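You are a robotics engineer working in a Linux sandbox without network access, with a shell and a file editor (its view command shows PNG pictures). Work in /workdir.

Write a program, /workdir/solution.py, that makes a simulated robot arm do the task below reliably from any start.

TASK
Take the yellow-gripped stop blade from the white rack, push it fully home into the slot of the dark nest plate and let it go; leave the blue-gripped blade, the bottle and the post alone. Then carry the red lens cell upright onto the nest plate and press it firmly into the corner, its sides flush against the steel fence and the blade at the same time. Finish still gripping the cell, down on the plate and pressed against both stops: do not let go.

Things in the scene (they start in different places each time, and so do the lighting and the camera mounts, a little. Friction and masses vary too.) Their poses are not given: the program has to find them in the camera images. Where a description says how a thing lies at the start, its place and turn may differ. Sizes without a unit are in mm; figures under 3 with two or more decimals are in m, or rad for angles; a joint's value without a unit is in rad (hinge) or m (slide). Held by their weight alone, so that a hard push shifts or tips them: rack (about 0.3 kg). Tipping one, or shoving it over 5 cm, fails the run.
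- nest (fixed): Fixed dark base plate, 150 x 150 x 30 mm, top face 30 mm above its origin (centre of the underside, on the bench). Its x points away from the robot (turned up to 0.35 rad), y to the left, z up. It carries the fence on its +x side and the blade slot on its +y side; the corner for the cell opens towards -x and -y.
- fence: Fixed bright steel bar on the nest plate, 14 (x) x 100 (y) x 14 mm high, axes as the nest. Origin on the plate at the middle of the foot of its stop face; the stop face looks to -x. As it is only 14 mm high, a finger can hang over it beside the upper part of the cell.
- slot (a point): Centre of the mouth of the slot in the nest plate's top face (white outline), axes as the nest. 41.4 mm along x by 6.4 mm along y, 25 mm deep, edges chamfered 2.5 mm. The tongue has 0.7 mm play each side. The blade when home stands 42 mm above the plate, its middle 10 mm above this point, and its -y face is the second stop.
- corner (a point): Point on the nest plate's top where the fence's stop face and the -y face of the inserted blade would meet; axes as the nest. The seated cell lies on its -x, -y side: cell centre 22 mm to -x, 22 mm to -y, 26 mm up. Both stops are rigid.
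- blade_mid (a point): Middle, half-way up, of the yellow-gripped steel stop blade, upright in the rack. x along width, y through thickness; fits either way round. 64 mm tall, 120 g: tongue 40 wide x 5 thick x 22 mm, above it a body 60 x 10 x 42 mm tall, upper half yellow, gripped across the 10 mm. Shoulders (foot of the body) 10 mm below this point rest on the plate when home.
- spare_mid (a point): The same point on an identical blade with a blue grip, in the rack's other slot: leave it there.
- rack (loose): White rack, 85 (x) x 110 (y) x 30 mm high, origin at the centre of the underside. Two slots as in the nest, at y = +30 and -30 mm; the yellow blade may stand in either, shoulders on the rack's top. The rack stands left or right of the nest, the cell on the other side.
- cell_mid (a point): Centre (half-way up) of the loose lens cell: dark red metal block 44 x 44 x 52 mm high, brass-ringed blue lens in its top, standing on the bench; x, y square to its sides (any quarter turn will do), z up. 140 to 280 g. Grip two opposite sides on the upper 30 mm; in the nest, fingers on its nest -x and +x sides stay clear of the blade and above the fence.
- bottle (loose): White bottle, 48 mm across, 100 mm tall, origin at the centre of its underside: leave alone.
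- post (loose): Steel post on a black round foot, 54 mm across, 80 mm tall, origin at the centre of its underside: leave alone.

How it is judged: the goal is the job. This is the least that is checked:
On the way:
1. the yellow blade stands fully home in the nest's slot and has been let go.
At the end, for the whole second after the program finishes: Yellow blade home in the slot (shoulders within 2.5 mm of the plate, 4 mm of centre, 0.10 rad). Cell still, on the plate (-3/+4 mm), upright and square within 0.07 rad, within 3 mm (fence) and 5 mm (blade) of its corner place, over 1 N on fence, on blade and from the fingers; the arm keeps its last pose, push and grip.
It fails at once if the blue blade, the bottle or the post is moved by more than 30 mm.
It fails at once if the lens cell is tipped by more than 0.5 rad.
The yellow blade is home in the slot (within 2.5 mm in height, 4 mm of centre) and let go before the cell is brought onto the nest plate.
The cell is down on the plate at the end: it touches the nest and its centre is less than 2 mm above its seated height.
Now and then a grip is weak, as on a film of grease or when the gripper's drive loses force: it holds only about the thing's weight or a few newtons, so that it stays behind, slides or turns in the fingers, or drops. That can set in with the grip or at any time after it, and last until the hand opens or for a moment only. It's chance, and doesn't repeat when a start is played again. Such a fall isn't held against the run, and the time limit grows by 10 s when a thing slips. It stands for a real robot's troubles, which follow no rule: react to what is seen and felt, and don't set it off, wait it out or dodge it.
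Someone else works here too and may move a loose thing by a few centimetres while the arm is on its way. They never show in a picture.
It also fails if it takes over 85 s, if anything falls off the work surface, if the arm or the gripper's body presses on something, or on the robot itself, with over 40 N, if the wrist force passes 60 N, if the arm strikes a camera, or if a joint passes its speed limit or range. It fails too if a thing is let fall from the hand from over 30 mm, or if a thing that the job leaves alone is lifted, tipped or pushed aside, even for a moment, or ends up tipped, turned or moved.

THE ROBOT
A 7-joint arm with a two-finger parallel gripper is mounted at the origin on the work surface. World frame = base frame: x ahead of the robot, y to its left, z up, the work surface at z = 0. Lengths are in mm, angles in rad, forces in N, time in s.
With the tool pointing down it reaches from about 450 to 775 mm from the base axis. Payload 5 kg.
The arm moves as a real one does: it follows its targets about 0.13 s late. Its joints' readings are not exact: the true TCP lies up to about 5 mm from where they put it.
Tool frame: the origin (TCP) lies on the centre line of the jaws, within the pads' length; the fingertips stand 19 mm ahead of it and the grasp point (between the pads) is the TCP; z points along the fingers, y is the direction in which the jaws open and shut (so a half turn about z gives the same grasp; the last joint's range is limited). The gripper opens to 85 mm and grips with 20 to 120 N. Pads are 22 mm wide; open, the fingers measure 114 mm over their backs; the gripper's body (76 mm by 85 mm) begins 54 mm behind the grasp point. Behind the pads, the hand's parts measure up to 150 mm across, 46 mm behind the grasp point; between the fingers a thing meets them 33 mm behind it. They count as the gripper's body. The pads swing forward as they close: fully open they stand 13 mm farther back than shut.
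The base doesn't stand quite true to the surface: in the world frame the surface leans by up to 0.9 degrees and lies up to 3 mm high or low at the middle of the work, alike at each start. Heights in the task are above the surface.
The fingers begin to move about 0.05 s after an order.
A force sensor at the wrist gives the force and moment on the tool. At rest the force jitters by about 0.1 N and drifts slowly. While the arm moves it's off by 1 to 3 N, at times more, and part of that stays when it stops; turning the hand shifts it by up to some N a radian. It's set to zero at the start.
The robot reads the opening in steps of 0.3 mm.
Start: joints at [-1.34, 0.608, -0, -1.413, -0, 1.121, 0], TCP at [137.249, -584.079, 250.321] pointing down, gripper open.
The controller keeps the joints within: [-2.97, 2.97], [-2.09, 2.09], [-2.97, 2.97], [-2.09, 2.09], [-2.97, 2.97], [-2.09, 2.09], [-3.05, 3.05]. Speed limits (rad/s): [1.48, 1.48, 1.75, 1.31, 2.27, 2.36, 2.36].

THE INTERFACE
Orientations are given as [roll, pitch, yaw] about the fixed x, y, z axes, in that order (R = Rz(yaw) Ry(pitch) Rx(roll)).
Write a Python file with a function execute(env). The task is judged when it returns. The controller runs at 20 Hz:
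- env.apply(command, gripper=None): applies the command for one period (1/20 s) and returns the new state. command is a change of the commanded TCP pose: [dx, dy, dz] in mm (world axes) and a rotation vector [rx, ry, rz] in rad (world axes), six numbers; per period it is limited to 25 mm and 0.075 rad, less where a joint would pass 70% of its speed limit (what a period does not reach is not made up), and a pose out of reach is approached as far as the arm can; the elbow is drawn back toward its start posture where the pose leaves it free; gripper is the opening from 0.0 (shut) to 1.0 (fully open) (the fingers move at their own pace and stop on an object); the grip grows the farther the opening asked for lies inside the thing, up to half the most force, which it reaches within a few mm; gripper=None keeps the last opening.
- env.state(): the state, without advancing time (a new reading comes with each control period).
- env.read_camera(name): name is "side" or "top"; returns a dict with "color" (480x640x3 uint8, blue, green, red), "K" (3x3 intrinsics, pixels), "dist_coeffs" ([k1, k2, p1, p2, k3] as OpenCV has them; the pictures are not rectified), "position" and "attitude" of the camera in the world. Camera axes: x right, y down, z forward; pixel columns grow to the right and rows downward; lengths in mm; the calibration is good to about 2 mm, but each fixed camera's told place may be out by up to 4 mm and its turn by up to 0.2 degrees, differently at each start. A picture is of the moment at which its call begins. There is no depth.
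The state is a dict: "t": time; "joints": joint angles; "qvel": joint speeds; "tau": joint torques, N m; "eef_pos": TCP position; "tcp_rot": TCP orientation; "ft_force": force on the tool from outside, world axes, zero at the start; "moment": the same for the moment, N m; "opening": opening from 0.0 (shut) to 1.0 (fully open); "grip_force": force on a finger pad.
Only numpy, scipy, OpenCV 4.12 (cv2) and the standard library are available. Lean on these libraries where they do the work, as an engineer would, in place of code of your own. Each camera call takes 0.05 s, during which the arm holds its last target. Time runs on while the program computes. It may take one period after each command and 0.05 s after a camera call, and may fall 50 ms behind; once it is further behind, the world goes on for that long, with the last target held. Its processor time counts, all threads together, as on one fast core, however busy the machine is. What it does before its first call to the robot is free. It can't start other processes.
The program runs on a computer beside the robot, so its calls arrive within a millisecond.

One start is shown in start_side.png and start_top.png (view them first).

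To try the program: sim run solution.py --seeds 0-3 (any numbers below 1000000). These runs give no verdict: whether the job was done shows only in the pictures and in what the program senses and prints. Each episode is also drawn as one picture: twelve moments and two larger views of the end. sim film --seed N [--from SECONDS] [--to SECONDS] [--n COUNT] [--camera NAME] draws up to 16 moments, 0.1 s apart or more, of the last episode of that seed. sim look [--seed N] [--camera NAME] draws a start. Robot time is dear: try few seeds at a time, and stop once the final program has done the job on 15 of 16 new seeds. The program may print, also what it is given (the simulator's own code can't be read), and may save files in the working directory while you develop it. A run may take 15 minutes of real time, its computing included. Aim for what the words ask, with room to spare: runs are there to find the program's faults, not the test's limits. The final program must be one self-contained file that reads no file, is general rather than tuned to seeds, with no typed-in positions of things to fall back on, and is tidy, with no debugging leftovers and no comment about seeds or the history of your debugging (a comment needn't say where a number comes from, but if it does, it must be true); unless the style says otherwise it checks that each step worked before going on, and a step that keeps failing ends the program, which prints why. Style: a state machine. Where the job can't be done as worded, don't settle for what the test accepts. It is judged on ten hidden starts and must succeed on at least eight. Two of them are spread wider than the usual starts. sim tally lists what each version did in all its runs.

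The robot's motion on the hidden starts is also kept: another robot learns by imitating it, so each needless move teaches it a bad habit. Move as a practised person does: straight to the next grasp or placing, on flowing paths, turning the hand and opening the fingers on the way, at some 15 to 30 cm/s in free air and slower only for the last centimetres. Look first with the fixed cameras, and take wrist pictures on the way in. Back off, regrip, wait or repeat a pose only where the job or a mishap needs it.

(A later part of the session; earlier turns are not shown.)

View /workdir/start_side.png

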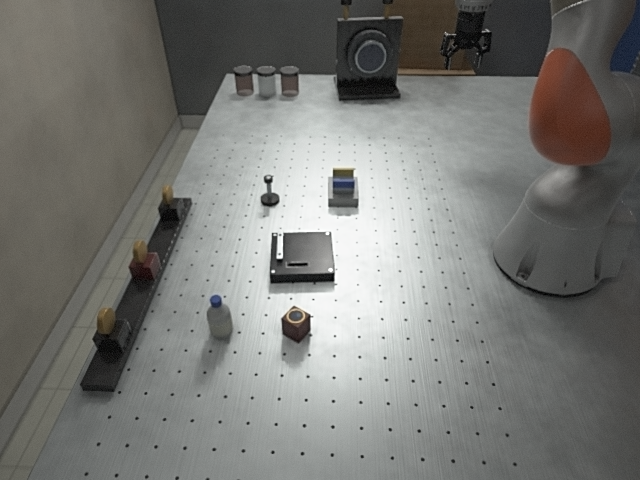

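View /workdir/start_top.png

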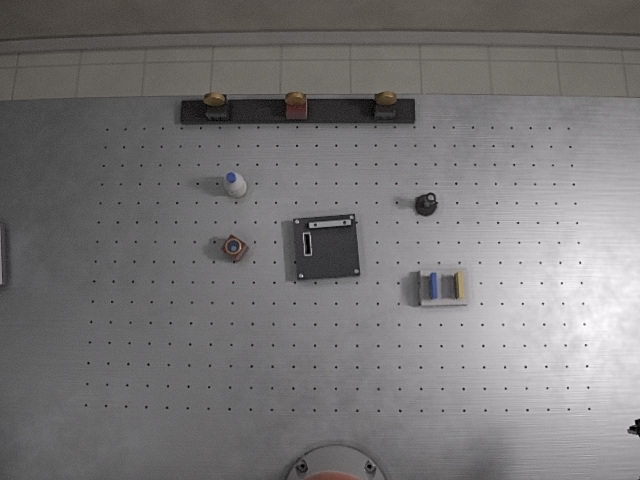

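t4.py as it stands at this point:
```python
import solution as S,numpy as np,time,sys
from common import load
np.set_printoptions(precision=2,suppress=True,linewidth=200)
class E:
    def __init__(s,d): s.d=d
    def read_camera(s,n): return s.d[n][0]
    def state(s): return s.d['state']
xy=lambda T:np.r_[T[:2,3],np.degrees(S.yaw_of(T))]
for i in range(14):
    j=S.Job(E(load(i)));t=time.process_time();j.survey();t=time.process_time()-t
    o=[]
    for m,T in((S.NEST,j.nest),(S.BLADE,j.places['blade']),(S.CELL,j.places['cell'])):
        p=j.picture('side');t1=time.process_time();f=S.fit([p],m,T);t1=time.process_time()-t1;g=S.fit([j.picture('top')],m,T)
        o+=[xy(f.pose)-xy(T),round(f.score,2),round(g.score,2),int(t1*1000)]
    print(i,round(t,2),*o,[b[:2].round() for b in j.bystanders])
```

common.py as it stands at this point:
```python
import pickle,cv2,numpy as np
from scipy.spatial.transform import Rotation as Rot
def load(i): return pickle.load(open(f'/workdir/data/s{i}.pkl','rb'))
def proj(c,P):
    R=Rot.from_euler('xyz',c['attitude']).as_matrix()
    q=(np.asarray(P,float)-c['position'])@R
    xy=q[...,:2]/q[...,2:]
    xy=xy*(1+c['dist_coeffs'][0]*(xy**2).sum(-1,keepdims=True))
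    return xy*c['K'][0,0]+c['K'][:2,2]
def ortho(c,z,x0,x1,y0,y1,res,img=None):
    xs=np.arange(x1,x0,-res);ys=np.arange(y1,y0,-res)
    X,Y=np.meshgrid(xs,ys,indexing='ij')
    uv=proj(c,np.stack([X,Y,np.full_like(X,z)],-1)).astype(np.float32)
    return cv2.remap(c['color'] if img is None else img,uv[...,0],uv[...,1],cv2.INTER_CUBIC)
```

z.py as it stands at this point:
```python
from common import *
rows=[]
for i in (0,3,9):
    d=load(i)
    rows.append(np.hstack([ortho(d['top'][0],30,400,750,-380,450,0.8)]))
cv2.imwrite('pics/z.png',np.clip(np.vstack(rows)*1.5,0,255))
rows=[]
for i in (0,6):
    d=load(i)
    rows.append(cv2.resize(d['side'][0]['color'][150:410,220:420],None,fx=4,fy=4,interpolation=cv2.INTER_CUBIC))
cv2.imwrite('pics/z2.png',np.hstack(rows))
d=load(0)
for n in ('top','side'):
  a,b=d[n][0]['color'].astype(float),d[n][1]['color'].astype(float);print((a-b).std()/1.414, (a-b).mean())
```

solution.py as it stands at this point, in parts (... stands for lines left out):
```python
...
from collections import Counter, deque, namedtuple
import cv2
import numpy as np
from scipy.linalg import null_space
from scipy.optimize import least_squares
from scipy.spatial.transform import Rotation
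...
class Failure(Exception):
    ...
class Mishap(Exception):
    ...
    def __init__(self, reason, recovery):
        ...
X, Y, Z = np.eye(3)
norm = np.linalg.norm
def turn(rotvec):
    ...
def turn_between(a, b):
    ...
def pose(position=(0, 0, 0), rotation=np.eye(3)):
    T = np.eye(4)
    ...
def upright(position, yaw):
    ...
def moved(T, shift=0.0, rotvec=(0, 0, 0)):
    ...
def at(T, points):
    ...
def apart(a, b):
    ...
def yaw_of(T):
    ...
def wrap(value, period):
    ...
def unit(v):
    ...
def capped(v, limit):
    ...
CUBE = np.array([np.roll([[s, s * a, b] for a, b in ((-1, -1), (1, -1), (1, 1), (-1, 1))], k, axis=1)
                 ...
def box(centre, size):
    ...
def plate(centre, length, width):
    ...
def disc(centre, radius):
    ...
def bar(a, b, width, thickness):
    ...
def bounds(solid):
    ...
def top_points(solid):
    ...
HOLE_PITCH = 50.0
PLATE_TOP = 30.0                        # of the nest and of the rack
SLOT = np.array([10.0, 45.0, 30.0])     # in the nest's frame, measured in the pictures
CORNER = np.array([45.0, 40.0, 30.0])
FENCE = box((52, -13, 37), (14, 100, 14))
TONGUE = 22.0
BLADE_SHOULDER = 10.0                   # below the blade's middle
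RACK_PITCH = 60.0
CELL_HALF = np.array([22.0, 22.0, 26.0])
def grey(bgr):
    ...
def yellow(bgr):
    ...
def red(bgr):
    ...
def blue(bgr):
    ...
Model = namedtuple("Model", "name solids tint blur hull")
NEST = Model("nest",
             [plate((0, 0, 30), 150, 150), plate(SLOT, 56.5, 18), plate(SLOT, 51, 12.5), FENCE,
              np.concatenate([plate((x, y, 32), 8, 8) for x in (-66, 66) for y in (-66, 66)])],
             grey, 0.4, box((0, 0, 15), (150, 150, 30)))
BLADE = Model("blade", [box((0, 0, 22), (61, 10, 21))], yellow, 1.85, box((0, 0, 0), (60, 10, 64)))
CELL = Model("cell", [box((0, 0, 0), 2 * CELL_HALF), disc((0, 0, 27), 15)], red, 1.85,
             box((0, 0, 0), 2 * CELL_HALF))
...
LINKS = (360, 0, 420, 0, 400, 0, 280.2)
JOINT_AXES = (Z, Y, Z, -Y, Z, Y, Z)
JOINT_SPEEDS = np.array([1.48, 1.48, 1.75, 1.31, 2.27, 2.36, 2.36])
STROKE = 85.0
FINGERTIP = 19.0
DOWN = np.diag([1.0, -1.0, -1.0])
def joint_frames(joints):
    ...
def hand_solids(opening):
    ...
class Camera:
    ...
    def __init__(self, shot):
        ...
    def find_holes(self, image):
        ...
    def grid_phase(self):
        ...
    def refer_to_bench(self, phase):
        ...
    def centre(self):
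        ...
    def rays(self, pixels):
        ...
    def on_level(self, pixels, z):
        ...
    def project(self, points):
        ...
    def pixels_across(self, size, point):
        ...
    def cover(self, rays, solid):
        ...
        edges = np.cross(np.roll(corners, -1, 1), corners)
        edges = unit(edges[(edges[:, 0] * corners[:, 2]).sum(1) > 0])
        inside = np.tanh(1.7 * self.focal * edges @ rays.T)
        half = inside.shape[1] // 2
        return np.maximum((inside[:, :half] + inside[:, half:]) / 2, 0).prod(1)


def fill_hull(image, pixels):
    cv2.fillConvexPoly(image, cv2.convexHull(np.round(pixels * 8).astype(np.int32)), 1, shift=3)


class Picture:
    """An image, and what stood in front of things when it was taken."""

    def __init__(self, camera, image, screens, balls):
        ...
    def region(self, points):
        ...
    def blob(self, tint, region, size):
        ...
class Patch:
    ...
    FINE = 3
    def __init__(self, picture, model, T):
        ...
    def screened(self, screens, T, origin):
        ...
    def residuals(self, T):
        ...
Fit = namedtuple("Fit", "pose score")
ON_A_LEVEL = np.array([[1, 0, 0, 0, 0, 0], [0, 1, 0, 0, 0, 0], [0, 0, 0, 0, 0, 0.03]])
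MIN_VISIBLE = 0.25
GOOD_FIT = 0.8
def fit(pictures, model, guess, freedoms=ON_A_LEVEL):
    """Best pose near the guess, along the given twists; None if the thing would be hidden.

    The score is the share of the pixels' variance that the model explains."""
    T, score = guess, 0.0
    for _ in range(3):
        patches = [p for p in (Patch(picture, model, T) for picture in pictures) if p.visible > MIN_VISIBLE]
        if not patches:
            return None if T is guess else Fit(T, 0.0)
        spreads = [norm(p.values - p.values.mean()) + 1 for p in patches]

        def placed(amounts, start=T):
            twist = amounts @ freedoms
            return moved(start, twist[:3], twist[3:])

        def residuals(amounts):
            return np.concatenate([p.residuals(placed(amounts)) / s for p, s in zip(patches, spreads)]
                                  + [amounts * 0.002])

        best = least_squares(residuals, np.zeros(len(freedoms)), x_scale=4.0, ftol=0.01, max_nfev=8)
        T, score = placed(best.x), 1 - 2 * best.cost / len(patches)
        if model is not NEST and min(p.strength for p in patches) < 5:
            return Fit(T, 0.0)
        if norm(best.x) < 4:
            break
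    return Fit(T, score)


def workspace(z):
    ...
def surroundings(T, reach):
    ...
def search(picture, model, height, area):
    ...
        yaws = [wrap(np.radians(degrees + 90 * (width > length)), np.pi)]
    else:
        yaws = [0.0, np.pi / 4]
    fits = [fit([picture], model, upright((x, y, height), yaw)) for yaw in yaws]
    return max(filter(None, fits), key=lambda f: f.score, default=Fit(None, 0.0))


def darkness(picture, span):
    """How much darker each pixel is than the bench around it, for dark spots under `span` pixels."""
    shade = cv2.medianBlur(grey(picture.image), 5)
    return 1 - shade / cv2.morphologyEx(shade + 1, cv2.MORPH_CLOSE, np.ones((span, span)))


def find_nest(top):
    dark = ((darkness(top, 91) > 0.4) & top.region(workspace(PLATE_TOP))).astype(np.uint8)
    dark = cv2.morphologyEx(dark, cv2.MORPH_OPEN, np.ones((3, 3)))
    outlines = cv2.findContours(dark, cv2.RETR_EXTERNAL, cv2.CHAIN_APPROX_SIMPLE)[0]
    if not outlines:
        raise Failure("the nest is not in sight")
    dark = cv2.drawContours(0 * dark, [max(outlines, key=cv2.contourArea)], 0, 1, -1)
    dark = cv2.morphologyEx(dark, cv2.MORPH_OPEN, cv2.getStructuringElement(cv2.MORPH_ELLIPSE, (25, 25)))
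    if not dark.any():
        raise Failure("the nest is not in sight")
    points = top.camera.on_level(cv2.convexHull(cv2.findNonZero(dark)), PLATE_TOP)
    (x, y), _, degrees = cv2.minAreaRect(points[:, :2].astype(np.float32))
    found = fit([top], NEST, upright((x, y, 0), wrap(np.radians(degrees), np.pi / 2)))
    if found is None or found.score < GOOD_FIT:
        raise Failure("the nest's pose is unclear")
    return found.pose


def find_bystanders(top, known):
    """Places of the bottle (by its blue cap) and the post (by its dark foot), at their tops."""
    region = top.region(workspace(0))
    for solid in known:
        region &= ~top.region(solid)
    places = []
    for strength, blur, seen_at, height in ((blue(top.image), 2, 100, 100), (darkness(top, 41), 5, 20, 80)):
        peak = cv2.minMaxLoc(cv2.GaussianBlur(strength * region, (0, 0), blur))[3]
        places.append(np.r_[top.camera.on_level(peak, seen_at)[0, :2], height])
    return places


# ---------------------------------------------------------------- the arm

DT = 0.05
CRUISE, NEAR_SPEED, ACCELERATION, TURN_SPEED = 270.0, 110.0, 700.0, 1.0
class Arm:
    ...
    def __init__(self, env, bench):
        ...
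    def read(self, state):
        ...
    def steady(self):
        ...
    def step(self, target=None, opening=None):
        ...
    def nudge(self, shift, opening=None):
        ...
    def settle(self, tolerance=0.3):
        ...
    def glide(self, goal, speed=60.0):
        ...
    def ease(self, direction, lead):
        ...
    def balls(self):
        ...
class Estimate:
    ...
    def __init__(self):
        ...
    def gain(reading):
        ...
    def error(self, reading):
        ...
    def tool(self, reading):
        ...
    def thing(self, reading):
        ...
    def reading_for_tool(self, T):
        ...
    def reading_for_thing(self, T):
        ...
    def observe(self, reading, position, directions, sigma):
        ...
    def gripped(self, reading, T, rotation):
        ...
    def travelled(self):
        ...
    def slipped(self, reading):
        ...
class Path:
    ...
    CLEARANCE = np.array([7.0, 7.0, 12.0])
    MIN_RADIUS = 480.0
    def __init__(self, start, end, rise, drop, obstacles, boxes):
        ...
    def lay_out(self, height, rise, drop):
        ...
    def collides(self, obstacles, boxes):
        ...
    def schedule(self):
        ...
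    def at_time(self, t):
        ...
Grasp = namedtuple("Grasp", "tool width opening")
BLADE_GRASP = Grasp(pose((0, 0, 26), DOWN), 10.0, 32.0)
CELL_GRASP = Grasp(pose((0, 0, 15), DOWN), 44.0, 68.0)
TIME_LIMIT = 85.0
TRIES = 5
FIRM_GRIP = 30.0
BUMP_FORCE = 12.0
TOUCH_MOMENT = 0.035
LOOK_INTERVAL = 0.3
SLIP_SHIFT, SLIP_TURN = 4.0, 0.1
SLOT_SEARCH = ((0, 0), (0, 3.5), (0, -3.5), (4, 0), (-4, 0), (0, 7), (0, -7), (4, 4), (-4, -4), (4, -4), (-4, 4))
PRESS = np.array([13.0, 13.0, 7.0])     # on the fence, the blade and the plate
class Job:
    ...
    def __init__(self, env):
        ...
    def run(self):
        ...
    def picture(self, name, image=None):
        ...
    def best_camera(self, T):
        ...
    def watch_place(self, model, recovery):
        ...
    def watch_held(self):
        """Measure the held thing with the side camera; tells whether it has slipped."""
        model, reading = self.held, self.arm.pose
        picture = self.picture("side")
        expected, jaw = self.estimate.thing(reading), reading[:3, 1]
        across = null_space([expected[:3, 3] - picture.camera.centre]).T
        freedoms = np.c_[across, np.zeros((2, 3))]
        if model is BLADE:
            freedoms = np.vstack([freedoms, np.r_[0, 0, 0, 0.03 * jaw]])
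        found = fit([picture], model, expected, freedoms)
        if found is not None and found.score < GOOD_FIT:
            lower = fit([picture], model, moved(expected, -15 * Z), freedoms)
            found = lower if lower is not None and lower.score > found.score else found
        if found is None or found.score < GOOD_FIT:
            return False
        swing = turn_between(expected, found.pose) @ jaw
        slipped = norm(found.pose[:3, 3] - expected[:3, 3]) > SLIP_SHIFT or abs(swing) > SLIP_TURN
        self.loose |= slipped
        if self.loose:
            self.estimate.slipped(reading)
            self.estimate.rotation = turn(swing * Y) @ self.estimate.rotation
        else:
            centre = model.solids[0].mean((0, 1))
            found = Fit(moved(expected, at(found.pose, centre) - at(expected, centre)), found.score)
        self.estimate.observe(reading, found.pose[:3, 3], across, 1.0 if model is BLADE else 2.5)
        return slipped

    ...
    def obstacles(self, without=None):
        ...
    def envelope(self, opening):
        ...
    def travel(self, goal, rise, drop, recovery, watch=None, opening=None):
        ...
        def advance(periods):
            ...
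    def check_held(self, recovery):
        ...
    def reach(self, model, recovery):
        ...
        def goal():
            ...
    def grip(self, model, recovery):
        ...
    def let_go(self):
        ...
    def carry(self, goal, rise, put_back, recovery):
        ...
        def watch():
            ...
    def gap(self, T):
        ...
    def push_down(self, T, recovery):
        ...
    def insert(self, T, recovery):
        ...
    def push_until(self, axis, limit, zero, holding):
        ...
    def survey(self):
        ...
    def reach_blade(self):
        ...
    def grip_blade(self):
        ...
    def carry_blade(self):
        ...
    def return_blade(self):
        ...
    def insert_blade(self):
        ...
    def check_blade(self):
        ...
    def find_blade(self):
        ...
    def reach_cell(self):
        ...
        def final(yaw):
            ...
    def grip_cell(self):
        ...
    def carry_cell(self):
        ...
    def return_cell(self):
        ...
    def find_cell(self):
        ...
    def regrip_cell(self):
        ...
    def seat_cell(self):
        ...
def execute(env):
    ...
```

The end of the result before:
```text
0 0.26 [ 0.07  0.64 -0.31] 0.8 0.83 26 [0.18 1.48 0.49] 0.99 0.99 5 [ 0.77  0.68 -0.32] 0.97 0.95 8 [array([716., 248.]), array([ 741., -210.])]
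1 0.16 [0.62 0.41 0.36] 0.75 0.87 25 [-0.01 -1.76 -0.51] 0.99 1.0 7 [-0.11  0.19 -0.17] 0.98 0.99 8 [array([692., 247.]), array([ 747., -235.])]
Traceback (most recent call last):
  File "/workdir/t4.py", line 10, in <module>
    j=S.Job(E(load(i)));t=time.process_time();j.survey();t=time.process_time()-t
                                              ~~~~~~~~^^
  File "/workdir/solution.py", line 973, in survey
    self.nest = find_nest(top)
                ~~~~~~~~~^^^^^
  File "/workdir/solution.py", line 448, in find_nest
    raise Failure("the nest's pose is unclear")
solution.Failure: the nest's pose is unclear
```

```bash
cd /workdir; wc solution.py; sed -i 's/    if found is None or found.score < GOOD_FIT:\n        raise Failure("the nest/X/' solution.py; python3 - <<'E'
s=open('solution.py').read()
s=s.replace('''    if found is None or found.score < GOOD_FIT:
        raise Failure("the nest's''','''    if found is None or found.score < 0.55:
        raise Failure("the nest's''')
open('solution.py','w').write(s)
E
OMP_NUM_THREADS=1 python3 t4.py
```

```text
 1083  5805 48070 solution.py
0 0.25 [ 0.07  0.64 -0.31] 0.8 0.83 28 [0.18 1.48 0.49] 0.99 0.99 5 [ 0.77  0.68 -0.32] 0.97 0.95 8 [array([716., 248.]), array([ 741., -210.])]
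1 0.16 [0.62 0.41 0.36] 0.75 0.87 23 [-0.01 -1.76 -0.51] 0.99 1.0 5 [-0.11  0.19 -0.17] 0.98 0.99 7 [array([692., 247.]), array([ 747., -235.])]
Traceback (most recent call last):
  File "/workdir/t4.py", line 10, in <module>
    j=S.Job(E(load(i)));t=time.process_time();j.survey();t=time.process_time()-t
                                              ~~~~~~~~^^
  File "/workdir/solution.py", line 973, in survey
    self.nest = find_nest(top)
                ~~~~~~~~~^^^^^
  File "/workdir/solution.py", line 448, in find_nest
    raise Failure("the nest's pose is unclear")
solution.Failure: the nest's pose is unclear
```

```bash
cd /workdir; cat > t5.py <<'E'
import solution as S,numpy as np,cv2
from common import load
exec(open('t4.py').read().split('for i in')[0])
of=S.fit
def f(p,m,g,*a):
    r=of(p,m,g,*a)
    if m is S.NEST: print(xy(g),xy(r.pose),r.score);ims.append((S.darkness(p[0],91)[120:340,220:440]>0.4)*255)
    return r
S.fit=f;ims=[]
for i in range(14):
    try: S.Job(E(load(i))).survey()
    except Exception as e: print(i,e)
cv2.imwrite('pics/z.png',np.vstack([np.hstack(ims[:7]),np.hstack(ims[7:])]).astype(np.uint8))
E
python3 t5.py
```

View /workdir/pics/z.png

```text
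[615.19 -16.13 -18.32] [614.77 -10.49 -19.39] 0.8267584307346258
[615.76  69.6   16.59] [613.53  71.24  17.93] 0.8624349071879918
[611.5   18.71 -15.82] [611.58  18.4  -16.03] 0.17453390962630133
2 the nest's pose is unclear
[470.7   27.19   1.73] [476.88  34.01   3.22] 0.7516055862992113
[588.51 -54.04 -17.97] [592.07 -55.92 -16.94] 0.8475476429624734
[552.08 -52.16  -8.64] [551.77 -46.04  -8.53] 0.8430413018340372
[541.1   -5.66  -4.96] [540.    -5.6   -4.98] 0.8525018415505311
[582.33 -40.41 -12.19] [582.28 -38.2  -11.48] 0.3868529107731231
7 the nest's pose is unclear
[484.52 -60.55   9.59] [498.92 -59.46  11.53] 0.8632141837509524
[635.33 -94.18  10.6 ] [635.11 -93.74  10.4 ] 0.17967785627125898
9 the nest's pose is unclear
[ 521.23 -109.72  -14.45] [ 520.11 -107.81  -14.07] 0.8475064922405626
[600.18 -11.79 -18.99] [600.35 -11.61 -19.15] 0.42281261936784076
11 the nest's pose is unclear
[447.64 -39.19 -17.94] [447.8  -39.29 -18.07] 0.27706558861527275
12 the nest's pose is unclear
[573.6   40.17  -9.5 ] [587.11  41.02  -9.57] 0.8453306703520903
```

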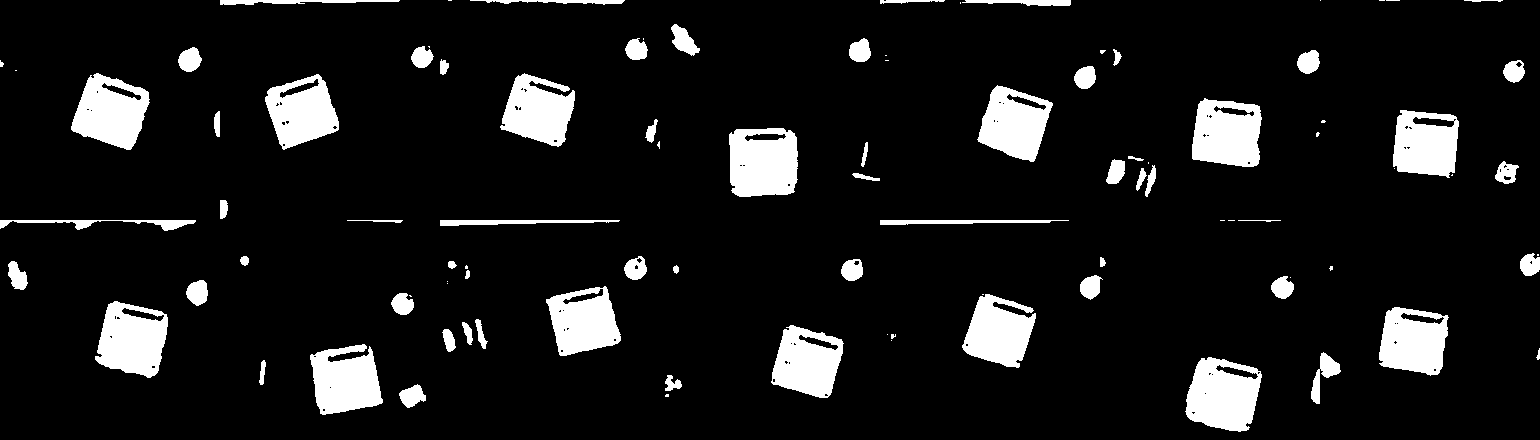

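```bash
cd /workdir; python3 - <<'E'
s=open('solution.py').read()
a=s.index("def darkness(");b=s.index("def find_bystanders")
s=s[:a]+'''def darkness(picture, span):
    """How much darker each pixel is than the bench around it, for dark spots under `span` pixels."""
    shade = cv2.medianBlur(grey(picture.image), 5)
    return 1 - shade / cv2.morphologyEx(shade + 1, cv2.MORPH_CLOSE, np.ones((span, span)))


def find_nest(top):
    """Match turned sketches of the nest to a plan view of the bench, then fit the best."""
    def edges(image):
        return cv2.GaussianBlur(image, (0, 0), 1) - cv2.GaussianBlur(image, (0, 0), 3)

    step, half = 3.0, 35
    plan = np.dstack(np.meshgrid(np.arange(260, 900, step), np.arange(-420, 420, step), [PLATE_TOP]))
    pixels = top.camera.project(plan).reshape(*plan.shape[:2], 2).astype(np.float32)
    view = edges(np.log(cv2.remap(grey(top.image), pixels, None, cv2.INTER_LINEAR) + 20))
    sketch = np.ones((8 * half + 4,) * 2, np.float32)
    for solid, shade in zip(NEST.solids[:4], (0.0, 1.0, -0.4, 0.9)):
        fill_hull(sketch, solid[..., :2].reshape(-1, 2) * 4 / step + 4 * half + 1.5, shade)
    sketch = edges(cv2.resize(sketch, None, fx=0.25, fy=0.25, interpolation=cv2.INTER_AREA))
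    matches = []
    for yaw in np.arange(-0.7, 0.71, 0.05):
        spin = cv2.getRotationMatrix2D((half, half), -np.degrees(yaw), 1)
        match = cv2.matchTemplate(view, cv2.warpAffine(sketch, spin, sketch.shape), cv2.TM_CCORR)
        _, score, _, (u, v) = cv2.minMaxLoc(match)
        matches.append((score, *plan[v + half, u + half, :2], yaw))
    _, x, y, yaw = max(matches)
    found = fit([top], NEST, upright((x, y, 0), yaw))
    if found is None or found.score < 0.55:
        raise Failure("the nest is not in sight")
    return found.pose


'''+s[b:]
s=s.replace('''def fill_hull(image, pixels):
    cv2.fillConvexPoly(image, cv2.convexHull(np.round(pixels * 8).astype(np.int32)), 1, shift=3)''','''def fill_hull(image, pixels, value=1):
    cv2.fillConvexPoly(image, cv2.convexHull(np.round(pixels * 8).astype(np.int32)), value, shift=3)''')
s=s.replace("ftol=0.01, max_nfev=8","ftol=0.003, max_nfev=8")
open('solution.py','w').write(s)
E
python3 t5.py;OMP_NUM_THREADS=1 python3 t4.py
```

```text
[617.   -12.   -20.05] [614.77 -10.5  -19.4 ] 0.8242281489396319
[617.    72.    17.19] [613.54  71.24  17.93] 0.8615740110553269
[626.    18.   -14.32] [625.12  19.38 -16.29] 0.7949094800596155
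[479.    33.     2.86] [476.87  34.01   3.22] 0.7668122102447303
[593.   -57.   -17.19] [592.07 -55.93 -16.94] 0.850452676081008
[554.   -45.    -8.59] [551.79 -46.04  -8.53] 0.8420700685553304
[542.    -6.    -5.73] [539.92  -5.6   -4.99] 0.8504847399295004
[605.   -42.   -11.46] [601.64 -41.76 -11.08] 0.7978967461844361
[500.   -60.    11.46] [498.97 -59.45  11.53] 0.8660231648016057
[650.   -90.    11.46] [647.29 -88.8   11.05] 0.8196907051129684
[ 521.   -108.    -14.32] [ 520.1  -107.81  -14.07] 0.8512073640472987
[620.   -18.   -17.19] [617.24 -17.43 -18.94] 0.8753407345607898
[464.   -51.   -11.46] [463.64 -49.45 -12.96] 0.788597645851025
[587.    39.    -8.59] [587.13  41.02  -9.57] 0.8344823934375675
0 0.22 [ 0.08  0.69 -0.31] 0.8 0.83 37 [0.18 1.51 0.49] 0.99 0.99 6 [ 0.76  0.71 -0.32] 0.97 0.95 12 [array([716., 248.]), array([ 741., -210.])]
1 0.18 [0.66 0.46 0.39] 0.75 0.87 33 [-0.01 -1.76 -0.51] 0.99 1.0 5 [-0.11  0.19 -0.17] 0.98 0.99 8 [array([692., 247.]), array([ 747., -235.])]
2 0.17 [ 0.05  0.41 -0.4 ] 0.78 0.8 31 [ 0.53  0.69 -0.63] 1.0 0.99 4 [ 0.75  0.88 -0.35] 0.97 0.97 9 [array([741., 283.]), array([ 782., -230.])]
3 0.16 [0.68 0.68 0.16] 0.7 0.75 25 [ 0.82 -0.45 -0.1 ] 0.99 0.99 4 [0.04 0.29 0.26] 0.98 0.97 9 [array([776., 242.]), array([ 752., -210.])]
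4 0.15 [ 0.22  0.4  -0.1 ] 0.69 0.85 24 [ 0.66 -0.19 -1.96] 0.98 1.0 5 [-0.03  0.74 -0.98] 0.95 0.95 9 [array([730., 253.]), array([ 707., -231.])]
5 0.17 [ 0.27  0.5  -0.25] 0.76 0.84 28 [ 0.1  -0.21  0.47] 1.0 0.99 5 [ 0.72 -1.99 -1.63] 0.97 0.98 8 [array([744., 249.]), array([ 727., -256.])]
6 0.18 [ 0.05  0.66 -0.09] 0.69 0.85 27 [-0.08  0.05 -0.14] 1.0 1.0 5 [-0.14 -1.69  1.09] 0.96 0.97 8 [array([752., 233.]), array([ 721., -222.])]
7 0.19 [ 0.54  0.84 -0.52] 0.7 0.73 30 [0.4  1.45 0.38] 0.99 0.99 5 [-0.25  0.43 -0.59] 0.97 0.96 8 [array([750., 244.]), array([ 715., -202.])]
8 0.16 [ 0.28  1.33 -0.13] 0.65 0.86 24 [-0.24 -0.71  0.26] 0.99 0.99 4 [ 0.63 -1.6  -4.13] 0.96 0.98 8 [array([764., 190.]), array([ 689., -194.])]
9 0.16 [ 0.66  0.98 -0.2 ] 0.75 0.82 22 [ 0.19  0.24 -0.37] 1.0 0.99 5 [ 0.52 -1.73  0.26] 0.98 0.93 8 [array([778., 225.]), array([ 776., -227.])]
10 0.16 [ 0.43  0.43 -0.28] 0.73 0.85 20 [-0.64  0.2   0.21] 0.99 1.0 4 [ 0.43  0.38 -0.08] 0.97 0.97 8 [array([726., 214.]), array([ 754., -218.])]
11 0.16 [-0.28  1.06 -0.31] 0.68 0.86 31 [-0.54 -0.95 -0.24] 1.0 1.0 6 [ 0.1  -1.61  1.57] 0.94 0.97 7 [array([698., 194.]), array([ 721., -244.])]
12 0.15 [0.45 4.06 0.14] 0.63 0.78 72 [-0.64  1.25  0.04] 0.99 0.99 4 [-0.21  0.62 -0.09] 0.96 0.97 7 [array([765., 250.]), array([ 726., -188.])]
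13 0.15 [ 0.28  0.89 -0.23] 0.77 0.84 30 [ 0.34  0.85 -0.46] 1.0 0.99 4 [ 0.23  0.44 -1.54] 0.97 0.96 7 [array([705., 188.]), array([ 776., -257.])]
```

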